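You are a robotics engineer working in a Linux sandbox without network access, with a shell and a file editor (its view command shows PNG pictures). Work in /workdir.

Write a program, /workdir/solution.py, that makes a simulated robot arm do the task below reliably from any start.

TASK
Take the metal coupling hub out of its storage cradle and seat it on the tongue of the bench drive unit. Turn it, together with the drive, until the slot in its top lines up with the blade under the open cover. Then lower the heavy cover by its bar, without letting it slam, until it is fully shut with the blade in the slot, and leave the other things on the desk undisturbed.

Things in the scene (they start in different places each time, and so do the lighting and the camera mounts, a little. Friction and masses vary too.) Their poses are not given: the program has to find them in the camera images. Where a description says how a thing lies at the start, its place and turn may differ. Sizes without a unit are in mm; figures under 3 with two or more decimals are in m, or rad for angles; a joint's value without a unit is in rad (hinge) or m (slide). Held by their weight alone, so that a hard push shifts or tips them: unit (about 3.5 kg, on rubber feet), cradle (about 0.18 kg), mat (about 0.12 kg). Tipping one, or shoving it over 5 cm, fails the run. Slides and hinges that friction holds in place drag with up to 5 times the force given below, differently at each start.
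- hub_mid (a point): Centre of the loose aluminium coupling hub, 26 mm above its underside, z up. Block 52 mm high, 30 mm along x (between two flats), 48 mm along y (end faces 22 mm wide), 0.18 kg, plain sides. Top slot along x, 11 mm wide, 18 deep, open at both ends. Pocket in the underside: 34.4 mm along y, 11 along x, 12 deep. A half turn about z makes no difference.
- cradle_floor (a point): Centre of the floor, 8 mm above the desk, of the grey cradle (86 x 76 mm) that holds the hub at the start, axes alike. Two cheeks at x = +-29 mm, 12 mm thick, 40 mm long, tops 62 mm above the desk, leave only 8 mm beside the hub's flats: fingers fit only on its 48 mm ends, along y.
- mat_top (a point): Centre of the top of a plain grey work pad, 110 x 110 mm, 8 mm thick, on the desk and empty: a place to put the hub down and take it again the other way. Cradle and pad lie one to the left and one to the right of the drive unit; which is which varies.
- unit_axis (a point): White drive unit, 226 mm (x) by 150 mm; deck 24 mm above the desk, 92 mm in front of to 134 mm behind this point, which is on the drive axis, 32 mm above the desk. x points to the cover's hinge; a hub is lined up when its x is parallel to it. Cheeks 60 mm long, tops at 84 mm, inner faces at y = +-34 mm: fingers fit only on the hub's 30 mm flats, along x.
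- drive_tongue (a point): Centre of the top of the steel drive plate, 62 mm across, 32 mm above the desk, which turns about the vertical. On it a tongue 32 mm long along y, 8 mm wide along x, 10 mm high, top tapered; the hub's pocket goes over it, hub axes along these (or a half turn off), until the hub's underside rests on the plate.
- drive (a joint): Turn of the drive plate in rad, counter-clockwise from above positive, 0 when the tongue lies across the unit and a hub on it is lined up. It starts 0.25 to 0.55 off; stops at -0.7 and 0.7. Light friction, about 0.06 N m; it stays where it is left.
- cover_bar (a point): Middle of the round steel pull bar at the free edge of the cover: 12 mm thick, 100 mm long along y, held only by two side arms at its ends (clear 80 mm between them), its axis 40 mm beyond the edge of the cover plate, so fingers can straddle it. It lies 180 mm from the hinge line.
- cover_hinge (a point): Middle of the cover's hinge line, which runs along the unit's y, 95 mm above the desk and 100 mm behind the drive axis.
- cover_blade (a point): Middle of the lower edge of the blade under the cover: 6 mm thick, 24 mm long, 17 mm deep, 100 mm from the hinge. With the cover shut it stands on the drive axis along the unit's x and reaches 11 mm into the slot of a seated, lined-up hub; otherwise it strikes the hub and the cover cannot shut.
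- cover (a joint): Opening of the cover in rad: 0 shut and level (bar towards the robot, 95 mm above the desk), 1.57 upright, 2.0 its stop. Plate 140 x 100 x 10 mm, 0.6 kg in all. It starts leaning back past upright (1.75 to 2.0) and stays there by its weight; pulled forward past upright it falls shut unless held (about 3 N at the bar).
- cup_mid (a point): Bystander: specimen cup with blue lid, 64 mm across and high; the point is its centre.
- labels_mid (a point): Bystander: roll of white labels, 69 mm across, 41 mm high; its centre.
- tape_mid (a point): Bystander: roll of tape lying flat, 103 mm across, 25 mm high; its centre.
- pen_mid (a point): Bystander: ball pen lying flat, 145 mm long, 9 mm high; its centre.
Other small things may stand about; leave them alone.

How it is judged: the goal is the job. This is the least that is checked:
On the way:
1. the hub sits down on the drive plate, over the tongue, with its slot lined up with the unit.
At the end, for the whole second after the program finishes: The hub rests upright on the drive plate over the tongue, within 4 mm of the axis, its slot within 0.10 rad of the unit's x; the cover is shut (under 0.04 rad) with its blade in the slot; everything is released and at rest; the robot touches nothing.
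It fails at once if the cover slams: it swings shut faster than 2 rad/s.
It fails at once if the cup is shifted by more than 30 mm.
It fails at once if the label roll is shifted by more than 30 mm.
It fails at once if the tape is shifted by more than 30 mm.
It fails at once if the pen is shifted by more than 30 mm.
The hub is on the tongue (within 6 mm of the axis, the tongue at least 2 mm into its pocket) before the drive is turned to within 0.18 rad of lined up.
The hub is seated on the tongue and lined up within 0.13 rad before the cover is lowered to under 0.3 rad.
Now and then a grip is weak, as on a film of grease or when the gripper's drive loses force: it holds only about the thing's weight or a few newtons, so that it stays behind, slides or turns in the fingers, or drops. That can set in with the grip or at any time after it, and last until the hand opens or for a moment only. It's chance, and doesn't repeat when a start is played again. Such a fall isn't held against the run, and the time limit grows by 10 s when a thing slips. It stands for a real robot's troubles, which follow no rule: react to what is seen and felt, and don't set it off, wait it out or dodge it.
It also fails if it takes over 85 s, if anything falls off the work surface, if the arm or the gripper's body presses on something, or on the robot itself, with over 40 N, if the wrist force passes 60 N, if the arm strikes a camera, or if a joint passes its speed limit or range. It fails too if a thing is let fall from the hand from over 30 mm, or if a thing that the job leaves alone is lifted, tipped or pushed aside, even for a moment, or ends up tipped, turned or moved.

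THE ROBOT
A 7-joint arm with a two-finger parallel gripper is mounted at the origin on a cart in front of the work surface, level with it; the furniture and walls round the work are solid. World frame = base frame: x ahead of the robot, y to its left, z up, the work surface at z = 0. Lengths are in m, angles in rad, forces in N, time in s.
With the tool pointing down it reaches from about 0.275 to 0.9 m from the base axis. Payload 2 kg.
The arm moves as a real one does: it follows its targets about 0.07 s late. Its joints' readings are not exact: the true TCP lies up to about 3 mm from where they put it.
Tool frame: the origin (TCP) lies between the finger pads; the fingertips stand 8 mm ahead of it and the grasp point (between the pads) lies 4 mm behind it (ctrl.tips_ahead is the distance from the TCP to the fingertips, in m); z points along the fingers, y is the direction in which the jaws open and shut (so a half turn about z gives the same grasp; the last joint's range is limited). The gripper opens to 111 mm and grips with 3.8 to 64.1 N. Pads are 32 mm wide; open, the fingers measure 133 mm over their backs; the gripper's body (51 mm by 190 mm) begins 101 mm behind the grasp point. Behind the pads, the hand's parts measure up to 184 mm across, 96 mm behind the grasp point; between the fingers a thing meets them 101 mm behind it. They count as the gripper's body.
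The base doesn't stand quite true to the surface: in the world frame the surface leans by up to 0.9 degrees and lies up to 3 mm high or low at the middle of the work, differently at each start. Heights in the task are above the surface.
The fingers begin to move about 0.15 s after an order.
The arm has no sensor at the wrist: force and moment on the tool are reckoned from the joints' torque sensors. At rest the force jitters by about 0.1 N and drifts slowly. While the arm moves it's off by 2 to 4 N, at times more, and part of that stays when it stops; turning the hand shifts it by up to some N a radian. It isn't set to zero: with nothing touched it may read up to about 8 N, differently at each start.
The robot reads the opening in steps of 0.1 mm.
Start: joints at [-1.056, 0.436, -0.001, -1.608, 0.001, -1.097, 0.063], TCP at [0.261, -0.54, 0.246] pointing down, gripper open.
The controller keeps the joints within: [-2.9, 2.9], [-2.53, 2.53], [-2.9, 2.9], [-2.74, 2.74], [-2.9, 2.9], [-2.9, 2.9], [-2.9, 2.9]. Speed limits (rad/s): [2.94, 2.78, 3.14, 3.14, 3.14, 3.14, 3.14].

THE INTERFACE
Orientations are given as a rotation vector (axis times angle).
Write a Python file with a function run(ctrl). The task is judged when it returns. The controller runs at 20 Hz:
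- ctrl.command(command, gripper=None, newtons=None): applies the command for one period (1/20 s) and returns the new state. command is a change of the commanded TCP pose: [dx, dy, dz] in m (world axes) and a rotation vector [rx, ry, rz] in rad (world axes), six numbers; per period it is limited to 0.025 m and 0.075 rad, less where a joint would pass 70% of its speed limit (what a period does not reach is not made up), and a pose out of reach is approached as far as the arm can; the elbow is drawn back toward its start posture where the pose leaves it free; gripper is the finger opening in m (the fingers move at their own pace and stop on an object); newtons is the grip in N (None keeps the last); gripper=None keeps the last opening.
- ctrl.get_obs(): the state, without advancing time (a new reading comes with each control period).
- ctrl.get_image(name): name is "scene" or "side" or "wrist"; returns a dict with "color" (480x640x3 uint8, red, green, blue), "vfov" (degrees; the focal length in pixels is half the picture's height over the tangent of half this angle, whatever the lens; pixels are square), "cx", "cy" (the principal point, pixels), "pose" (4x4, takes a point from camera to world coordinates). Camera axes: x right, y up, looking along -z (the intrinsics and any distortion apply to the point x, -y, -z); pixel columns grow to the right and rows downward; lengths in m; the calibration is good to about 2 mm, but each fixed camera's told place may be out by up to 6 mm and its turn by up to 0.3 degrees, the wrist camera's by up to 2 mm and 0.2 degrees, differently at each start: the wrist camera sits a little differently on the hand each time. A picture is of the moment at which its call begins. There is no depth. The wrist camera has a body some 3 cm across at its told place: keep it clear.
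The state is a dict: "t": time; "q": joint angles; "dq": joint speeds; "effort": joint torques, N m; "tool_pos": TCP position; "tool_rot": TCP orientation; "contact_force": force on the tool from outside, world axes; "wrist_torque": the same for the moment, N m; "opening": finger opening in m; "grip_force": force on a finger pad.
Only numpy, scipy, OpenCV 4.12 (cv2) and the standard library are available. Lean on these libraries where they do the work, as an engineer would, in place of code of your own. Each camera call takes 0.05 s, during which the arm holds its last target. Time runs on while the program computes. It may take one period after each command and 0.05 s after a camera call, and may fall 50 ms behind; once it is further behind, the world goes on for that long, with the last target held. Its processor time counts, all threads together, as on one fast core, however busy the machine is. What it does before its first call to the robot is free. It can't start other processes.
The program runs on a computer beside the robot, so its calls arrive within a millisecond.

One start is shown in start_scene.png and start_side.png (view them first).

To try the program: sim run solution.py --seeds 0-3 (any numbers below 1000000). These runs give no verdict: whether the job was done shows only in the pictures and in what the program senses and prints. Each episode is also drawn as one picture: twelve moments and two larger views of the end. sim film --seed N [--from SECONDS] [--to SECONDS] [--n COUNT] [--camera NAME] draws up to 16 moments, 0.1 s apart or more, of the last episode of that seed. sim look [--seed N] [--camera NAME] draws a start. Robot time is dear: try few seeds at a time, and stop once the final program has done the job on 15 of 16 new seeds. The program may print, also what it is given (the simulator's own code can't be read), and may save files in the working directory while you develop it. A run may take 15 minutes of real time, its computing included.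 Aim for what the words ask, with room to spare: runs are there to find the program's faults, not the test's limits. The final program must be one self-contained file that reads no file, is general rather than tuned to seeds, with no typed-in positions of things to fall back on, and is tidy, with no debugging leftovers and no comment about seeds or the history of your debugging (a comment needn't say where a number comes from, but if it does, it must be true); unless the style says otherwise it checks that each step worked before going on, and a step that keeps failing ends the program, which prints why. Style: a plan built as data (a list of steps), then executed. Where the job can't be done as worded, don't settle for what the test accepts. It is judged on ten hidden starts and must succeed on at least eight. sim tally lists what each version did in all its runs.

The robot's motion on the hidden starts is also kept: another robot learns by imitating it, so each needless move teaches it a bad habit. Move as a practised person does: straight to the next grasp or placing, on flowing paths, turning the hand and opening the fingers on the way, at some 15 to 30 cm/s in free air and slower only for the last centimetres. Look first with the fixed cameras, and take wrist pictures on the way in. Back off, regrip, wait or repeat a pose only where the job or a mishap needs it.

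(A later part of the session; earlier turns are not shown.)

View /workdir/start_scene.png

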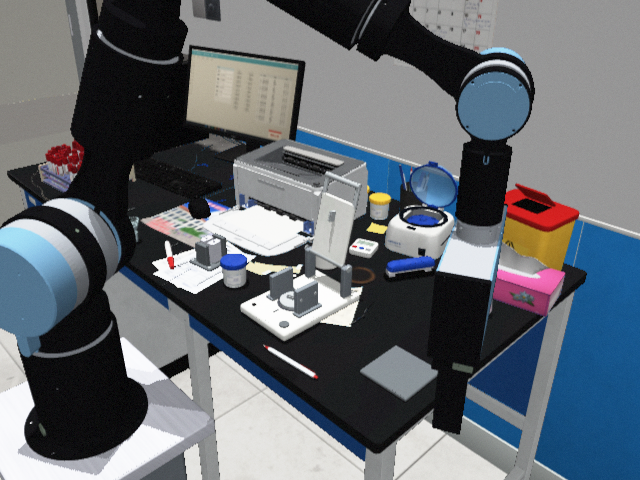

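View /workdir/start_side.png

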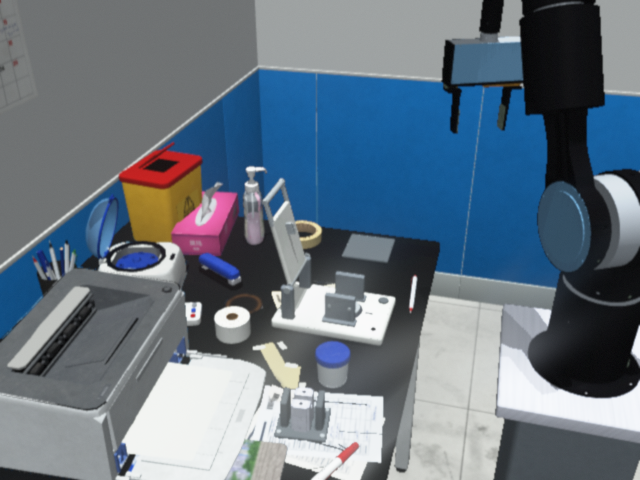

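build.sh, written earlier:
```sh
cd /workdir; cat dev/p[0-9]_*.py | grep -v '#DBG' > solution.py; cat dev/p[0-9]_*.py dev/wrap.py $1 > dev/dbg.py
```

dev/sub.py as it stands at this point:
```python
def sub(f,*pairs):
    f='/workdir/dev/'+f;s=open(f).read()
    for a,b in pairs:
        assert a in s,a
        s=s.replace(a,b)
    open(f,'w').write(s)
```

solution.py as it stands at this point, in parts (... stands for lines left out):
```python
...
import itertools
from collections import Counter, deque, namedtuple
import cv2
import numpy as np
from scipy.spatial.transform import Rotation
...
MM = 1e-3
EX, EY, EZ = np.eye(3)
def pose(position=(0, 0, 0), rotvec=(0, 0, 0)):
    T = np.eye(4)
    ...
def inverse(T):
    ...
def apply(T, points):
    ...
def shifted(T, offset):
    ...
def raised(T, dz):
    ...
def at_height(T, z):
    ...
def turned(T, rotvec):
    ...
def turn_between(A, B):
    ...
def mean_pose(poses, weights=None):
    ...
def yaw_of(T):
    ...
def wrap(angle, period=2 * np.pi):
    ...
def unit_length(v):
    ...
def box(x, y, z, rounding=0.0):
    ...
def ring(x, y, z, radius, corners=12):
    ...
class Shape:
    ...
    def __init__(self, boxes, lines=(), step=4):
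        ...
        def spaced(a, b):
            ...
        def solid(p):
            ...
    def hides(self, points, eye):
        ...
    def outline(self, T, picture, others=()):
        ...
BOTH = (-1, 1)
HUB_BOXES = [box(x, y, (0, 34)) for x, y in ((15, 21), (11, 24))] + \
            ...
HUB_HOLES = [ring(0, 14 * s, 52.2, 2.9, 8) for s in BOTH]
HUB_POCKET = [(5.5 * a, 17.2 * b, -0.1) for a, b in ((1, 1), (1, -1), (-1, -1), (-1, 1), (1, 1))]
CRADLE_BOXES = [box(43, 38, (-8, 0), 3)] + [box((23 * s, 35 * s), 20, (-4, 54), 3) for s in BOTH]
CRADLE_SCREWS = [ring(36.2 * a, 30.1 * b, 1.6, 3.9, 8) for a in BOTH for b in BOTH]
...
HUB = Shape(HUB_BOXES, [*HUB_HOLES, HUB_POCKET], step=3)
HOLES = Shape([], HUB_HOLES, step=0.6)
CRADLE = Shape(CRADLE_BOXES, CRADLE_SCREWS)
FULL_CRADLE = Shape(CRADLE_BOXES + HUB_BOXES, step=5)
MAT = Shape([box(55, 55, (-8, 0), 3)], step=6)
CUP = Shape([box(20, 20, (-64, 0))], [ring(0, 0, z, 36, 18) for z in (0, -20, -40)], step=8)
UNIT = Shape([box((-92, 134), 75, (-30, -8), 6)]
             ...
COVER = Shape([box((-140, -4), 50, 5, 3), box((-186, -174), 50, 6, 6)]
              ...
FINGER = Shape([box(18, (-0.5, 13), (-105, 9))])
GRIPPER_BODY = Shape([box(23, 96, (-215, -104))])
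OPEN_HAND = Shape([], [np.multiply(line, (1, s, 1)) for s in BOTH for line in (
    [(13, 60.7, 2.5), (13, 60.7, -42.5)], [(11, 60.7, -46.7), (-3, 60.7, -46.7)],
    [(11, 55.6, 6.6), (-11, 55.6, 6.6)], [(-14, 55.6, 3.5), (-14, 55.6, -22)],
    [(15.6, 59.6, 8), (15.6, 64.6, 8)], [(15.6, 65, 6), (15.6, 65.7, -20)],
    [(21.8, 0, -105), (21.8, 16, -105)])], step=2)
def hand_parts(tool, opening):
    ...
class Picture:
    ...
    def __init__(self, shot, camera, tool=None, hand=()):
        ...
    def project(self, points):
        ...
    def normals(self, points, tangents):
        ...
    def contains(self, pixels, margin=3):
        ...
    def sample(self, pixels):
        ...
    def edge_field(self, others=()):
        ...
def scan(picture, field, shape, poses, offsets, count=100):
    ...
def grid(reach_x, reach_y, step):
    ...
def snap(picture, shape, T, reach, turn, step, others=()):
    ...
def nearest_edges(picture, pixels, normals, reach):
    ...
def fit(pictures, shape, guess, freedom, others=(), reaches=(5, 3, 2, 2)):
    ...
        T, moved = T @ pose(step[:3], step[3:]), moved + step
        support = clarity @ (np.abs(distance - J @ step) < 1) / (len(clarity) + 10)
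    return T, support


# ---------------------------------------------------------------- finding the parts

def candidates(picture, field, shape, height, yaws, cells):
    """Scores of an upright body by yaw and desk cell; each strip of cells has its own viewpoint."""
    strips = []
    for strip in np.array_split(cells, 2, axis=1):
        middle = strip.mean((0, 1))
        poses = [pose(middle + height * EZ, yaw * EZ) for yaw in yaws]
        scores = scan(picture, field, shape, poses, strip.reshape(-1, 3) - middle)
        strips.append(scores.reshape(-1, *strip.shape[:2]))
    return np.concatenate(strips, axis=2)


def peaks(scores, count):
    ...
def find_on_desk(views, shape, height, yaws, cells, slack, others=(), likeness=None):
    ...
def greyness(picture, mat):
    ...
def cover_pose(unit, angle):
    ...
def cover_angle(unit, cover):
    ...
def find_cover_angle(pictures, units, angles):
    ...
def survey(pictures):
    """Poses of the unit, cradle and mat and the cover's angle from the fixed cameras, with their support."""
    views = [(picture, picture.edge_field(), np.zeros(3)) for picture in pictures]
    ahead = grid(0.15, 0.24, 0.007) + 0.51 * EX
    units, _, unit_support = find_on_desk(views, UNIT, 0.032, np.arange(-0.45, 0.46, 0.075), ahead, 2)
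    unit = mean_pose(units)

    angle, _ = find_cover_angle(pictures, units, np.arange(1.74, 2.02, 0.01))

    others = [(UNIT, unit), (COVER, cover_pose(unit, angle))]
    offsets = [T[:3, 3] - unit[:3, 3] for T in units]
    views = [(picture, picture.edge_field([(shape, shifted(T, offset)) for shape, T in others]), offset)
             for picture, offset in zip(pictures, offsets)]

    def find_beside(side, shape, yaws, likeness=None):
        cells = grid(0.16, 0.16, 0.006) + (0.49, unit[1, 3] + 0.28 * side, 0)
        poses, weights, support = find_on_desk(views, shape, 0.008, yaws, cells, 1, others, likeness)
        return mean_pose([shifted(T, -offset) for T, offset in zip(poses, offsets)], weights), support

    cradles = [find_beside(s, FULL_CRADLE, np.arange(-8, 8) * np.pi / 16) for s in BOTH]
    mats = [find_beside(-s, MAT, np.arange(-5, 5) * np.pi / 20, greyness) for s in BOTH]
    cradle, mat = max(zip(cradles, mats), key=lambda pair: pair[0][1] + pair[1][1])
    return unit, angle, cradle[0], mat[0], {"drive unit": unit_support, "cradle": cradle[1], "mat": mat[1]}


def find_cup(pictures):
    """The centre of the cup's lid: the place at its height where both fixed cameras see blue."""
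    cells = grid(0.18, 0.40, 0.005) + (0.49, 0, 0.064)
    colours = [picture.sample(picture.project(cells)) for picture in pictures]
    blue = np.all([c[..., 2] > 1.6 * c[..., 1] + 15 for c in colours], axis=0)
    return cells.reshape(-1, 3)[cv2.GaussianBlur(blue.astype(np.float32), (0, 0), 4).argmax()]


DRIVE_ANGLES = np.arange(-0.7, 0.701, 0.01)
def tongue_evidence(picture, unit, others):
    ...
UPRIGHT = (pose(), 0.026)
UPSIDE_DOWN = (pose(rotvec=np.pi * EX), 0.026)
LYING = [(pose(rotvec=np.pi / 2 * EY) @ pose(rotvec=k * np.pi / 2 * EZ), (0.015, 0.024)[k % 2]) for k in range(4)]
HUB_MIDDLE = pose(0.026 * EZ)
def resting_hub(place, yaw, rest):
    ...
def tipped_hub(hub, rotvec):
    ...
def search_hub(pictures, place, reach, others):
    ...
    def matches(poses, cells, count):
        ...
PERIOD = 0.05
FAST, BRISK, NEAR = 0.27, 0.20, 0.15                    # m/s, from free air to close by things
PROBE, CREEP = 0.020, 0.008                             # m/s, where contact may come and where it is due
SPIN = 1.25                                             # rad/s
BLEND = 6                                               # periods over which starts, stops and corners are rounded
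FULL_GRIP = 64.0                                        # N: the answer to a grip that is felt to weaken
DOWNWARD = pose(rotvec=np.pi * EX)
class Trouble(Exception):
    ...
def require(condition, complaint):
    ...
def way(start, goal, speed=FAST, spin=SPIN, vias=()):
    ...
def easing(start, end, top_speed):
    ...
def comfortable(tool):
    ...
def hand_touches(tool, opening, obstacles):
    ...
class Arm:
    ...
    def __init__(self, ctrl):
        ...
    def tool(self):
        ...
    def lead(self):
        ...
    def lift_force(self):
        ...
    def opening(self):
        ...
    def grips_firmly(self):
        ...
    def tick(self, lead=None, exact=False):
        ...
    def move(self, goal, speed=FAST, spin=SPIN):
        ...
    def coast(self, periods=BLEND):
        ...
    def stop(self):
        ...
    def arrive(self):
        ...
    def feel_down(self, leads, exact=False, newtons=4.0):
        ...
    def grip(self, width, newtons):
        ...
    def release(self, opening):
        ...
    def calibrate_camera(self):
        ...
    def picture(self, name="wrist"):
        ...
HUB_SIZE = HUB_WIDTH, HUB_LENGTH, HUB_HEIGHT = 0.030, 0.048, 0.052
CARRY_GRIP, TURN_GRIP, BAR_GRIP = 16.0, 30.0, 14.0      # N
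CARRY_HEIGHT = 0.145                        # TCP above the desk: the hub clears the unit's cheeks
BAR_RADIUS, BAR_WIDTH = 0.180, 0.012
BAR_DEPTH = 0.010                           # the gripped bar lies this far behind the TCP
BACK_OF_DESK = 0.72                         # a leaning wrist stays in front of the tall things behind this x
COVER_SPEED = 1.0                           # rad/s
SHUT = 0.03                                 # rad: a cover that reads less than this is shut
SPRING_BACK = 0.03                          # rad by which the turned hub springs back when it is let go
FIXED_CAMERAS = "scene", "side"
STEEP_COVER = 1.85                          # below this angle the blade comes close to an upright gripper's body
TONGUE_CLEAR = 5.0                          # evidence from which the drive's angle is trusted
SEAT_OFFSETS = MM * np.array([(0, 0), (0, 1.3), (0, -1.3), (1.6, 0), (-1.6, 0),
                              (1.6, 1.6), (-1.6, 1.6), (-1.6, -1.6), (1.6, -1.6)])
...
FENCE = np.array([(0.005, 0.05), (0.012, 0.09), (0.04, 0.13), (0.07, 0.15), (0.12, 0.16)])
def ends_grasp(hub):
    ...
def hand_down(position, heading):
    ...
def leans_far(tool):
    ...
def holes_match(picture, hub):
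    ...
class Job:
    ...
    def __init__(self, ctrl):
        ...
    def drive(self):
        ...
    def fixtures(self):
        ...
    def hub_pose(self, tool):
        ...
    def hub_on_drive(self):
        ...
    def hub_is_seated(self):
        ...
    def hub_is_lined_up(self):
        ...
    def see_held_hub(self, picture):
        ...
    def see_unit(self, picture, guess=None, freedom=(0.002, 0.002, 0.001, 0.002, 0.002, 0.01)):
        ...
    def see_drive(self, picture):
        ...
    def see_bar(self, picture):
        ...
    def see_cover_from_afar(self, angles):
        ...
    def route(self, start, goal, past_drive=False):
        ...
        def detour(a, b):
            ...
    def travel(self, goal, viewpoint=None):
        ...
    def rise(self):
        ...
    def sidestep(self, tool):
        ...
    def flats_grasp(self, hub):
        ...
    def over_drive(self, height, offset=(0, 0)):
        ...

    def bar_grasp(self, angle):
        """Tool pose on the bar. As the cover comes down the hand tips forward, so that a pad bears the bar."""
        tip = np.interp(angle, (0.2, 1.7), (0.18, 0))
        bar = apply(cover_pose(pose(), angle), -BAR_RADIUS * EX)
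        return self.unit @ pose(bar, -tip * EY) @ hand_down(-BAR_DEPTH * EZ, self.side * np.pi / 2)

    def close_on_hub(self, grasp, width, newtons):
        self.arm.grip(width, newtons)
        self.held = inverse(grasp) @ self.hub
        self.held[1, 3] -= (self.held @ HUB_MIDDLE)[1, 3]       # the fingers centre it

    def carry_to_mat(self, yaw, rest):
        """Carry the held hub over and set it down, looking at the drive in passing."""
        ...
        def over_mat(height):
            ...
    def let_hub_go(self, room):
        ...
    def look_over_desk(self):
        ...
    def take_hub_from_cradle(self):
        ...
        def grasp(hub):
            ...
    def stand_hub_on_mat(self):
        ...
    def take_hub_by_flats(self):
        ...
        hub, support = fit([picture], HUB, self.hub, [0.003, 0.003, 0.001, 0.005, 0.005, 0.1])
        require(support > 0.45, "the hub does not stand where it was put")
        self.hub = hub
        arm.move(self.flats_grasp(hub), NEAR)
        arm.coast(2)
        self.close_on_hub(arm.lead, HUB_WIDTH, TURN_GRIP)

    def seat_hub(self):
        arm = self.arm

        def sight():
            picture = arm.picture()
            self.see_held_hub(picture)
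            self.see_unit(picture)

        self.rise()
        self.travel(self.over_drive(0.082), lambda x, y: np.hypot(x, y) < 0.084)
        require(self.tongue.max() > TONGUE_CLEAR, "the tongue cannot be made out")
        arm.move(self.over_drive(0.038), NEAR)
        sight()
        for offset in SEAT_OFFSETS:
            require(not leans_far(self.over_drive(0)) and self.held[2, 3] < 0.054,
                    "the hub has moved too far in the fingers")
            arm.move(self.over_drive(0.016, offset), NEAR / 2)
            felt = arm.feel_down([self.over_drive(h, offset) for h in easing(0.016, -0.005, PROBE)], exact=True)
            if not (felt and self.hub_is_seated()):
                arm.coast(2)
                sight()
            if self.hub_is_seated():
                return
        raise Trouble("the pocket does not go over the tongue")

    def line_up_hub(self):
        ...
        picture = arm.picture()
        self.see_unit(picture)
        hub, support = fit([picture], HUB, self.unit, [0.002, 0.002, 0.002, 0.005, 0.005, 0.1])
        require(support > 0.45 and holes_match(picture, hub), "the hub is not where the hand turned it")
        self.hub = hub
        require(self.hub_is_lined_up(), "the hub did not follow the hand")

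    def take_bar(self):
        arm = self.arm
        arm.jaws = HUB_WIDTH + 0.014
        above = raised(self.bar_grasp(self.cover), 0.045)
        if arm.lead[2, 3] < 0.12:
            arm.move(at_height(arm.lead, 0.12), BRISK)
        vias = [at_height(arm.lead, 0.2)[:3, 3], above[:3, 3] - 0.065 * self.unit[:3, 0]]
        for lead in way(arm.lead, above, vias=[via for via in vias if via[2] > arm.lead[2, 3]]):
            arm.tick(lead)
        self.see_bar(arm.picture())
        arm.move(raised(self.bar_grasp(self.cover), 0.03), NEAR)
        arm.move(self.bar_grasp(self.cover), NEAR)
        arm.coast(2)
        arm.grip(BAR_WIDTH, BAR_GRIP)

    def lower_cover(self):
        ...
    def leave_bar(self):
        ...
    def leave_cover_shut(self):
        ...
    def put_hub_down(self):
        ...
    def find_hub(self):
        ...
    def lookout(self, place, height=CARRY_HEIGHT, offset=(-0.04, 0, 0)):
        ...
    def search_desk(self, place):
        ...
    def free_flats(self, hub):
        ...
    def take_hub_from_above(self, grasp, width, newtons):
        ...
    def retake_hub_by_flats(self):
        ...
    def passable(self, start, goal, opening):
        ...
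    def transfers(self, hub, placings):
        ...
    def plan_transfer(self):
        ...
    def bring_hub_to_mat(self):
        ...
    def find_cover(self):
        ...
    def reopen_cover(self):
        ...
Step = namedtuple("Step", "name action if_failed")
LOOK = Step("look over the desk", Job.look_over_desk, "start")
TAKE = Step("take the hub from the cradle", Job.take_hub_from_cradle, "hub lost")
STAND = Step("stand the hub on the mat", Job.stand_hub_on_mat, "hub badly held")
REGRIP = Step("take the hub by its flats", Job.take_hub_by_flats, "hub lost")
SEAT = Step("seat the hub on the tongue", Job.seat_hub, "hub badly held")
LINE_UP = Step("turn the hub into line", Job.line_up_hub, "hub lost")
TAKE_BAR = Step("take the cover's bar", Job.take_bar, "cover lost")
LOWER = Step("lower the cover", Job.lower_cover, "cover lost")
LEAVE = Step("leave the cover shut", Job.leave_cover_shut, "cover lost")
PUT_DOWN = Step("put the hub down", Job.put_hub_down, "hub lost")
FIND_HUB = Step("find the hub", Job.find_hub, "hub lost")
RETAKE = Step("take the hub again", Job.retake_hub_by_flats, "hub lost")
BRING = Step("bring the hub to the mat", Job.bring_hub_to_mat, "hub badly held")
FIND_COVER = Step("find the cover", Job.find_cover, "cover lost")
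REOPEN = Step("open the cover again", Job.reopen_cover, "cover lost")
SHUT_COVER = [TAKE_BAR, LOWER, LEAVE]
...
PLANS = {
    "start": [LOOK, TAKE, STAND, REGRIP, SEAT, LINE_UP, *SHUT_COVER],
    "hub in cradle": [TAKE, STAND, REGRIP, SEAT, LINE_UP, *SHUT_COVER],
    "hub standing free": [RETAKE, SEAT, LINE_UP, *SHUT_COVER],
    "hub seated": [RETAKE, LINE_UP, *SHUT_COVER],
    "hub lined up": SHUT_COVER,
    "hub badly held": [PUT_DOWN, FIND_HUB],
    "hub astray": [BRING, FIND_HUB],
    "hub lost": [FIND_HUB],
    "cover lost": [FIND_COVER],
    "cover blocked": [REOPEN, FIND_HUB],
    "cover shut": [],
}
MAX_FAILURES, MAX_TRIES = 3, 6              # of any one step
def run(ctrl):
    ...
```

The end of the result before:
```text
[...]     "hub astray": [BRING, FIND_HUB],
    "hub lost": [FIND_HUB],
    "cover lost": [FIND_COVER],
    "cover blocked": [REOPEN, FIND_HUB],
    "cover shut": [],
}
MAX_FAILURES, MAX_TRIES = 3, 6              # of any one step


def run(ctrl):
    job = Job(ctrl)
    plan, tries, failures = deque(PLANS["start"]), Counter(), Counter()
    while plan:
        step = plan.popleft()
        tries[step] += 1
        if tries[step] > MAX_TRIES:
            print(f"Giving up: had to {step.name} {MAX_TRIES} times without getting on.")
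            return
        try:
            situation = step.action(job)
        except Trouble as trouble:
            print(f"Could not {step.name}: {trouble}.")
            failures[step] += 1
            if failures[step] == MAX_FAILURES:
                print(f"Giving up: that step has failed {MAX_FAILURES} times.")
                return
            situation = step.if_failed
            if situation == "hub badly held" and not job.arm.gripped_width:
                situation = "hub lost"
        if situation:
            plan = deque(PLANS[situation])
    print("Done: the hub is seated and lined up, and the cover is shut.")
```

```bash
cd /workdir; python3 - <<'E'
import sys;sys.path.insert(0,'/workdir/dev')
from sub import sub
sub('p4_find.py',("    ahead = grid(0.15, 0.24, 0.007) + 0.51 * EX\n","    ahead = grid(0.15, 0.24, 0.007) + (SEARCH_X, 0, 0)\n"),
("(0.49, unit[1, 3]","(SEARCH_X, unit[1, 3]"),("(0.49, 0, 0.064)","(SEARCH_X, 0, 0.064)"),
("def candidates(","SEARCH_X = 0.49         # middle of the band of desk, some 30 cm deep, that is searched\n\n\ndef candidates("))
sub('p6_job.py',('''    def close_on_hub(self, grasp, width, newtons):
''','''    # ------------------------------------------------------------ handling the hub

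    def close_on_hub(self, grasp, width, newtons):
'''),("    def take_bar(self):\n",'    def take_bar(self):\n        """Rise in front of the cover, cross over its top and straddle the bar."""\n'),
("    def seat_hub(self):\n",'    def seat_hub(self):\n        """Aim the pocket by a picture that shows both hub and unit; if it catches, try a little aside."""\n'))
E
sh dev/build.sh; python3 - <<'E'
import ast,re
s=open('/workdir/solution.py').read();t=ast.parse(s)
names={n.name for n in ast.walk(t) if isinstance(n,(ast.FunctionDef,ast.ClassDef))}|{n.id for n in ast.walk(t) if isinstance(n,ast.Name)}
print('used once:',[n for n in names if len(re.findall(r'\b'+n+r'\b',s))==1]); print(re.findall(r'.*(?:seed|note\(|show\(|open\(|NOTES).*',s))
E
md5sum solution.py; sim run solution.py --seeds 1000-1007 | sed 's/(forces.*limit)//' | tee /tmp/f1
```

```text
used once: ['HUB_HEIGHT', 'Exception']
[]
5163fad9d076051d78492df1e897913e  solution.py
seed 1000: ran (20.99 s, 0.39 s of it while the program computed)
  peaks : {'wrist_N': 22.15, 'joint_speed': 0.31}
  printed:
    Done: the hub is seated and lined up, and the cover is shut.
seed 1001: ran (20.77 s, 0.47 s of it while the program computed)
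  peaks : {'wrist_N': 25.02, 'joint_speed': 0.33}
  printed:
    Done: the hub is seated and lined up, and the cover is shut.
seed 1002: ran (22.54 s, 0.49 s of it while the program computed)
  peaks : {'wrist_N': 15.41, 'joint_speed': 0.31}
  printed:
    Done: the hub is seated and lined up, and the cover is shut.
seed 1003: ran (22.22 s, 0.47 s of it while the program computed)
  peaks : {'wrist_N': 18.89, 'joint_speed': 0.32}
  printed:
    Done: the hub is seated and lined up, and the cover is shut.
seed 1004: ran (22.42 s, 0.42 s of it while the program computed)
  peaks : {'wrist_N': 23.01, 'joint_speed': 0.33}
  printed:
    Done: the hub is seated and lined up, and the cover is shut.
seed 1005: ran (21.51 s, 0.46 s of it while the program computed)
  peaks : {'wrist_N': 18.78, 'joint_speed': 0.34}
  printed:
    Done: the hub is seated and lined up, and the cover is shut.
seed 1006: ran (21.22 s, 0.42 s of it while the program computed)
  peaks : {'wrist_N': 19.43, 'joint_speed': 0.3}
  printed:
    Done: the hub is seated and lined up, and the cover is shut.
seed 1007: ran (21.41 s, 0.41 s of it while the program computed)
  peaks : {'wrist_N': 25.11, 'joint_speed': 0.32}
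  printed:
    Done: the hub is seated and lined up, and the cover is shut.
seed 1000 drawn, picture: /workdir/pics/film_80_1000.png
seed 1001 drawn, picture: /workdir/pics/film_80_1001.png
seed 1002 drawn, picture: /workdir/pics/film_80_1002.png
seed 1003 drawn, picture: /workdir/pics/film_80_1003.png
seed 1004 drawn, picture: /workdir/pics/film_80_1004.png
seed 1005 drawn, picture: /workdir/pics/film_80_1005.png
seed 1006 drawn, picture: /workdir/pics/film_80_1006.png
seed 1007 drawn, picture: /workdir/pics/film_80_1007.png
8 run
```

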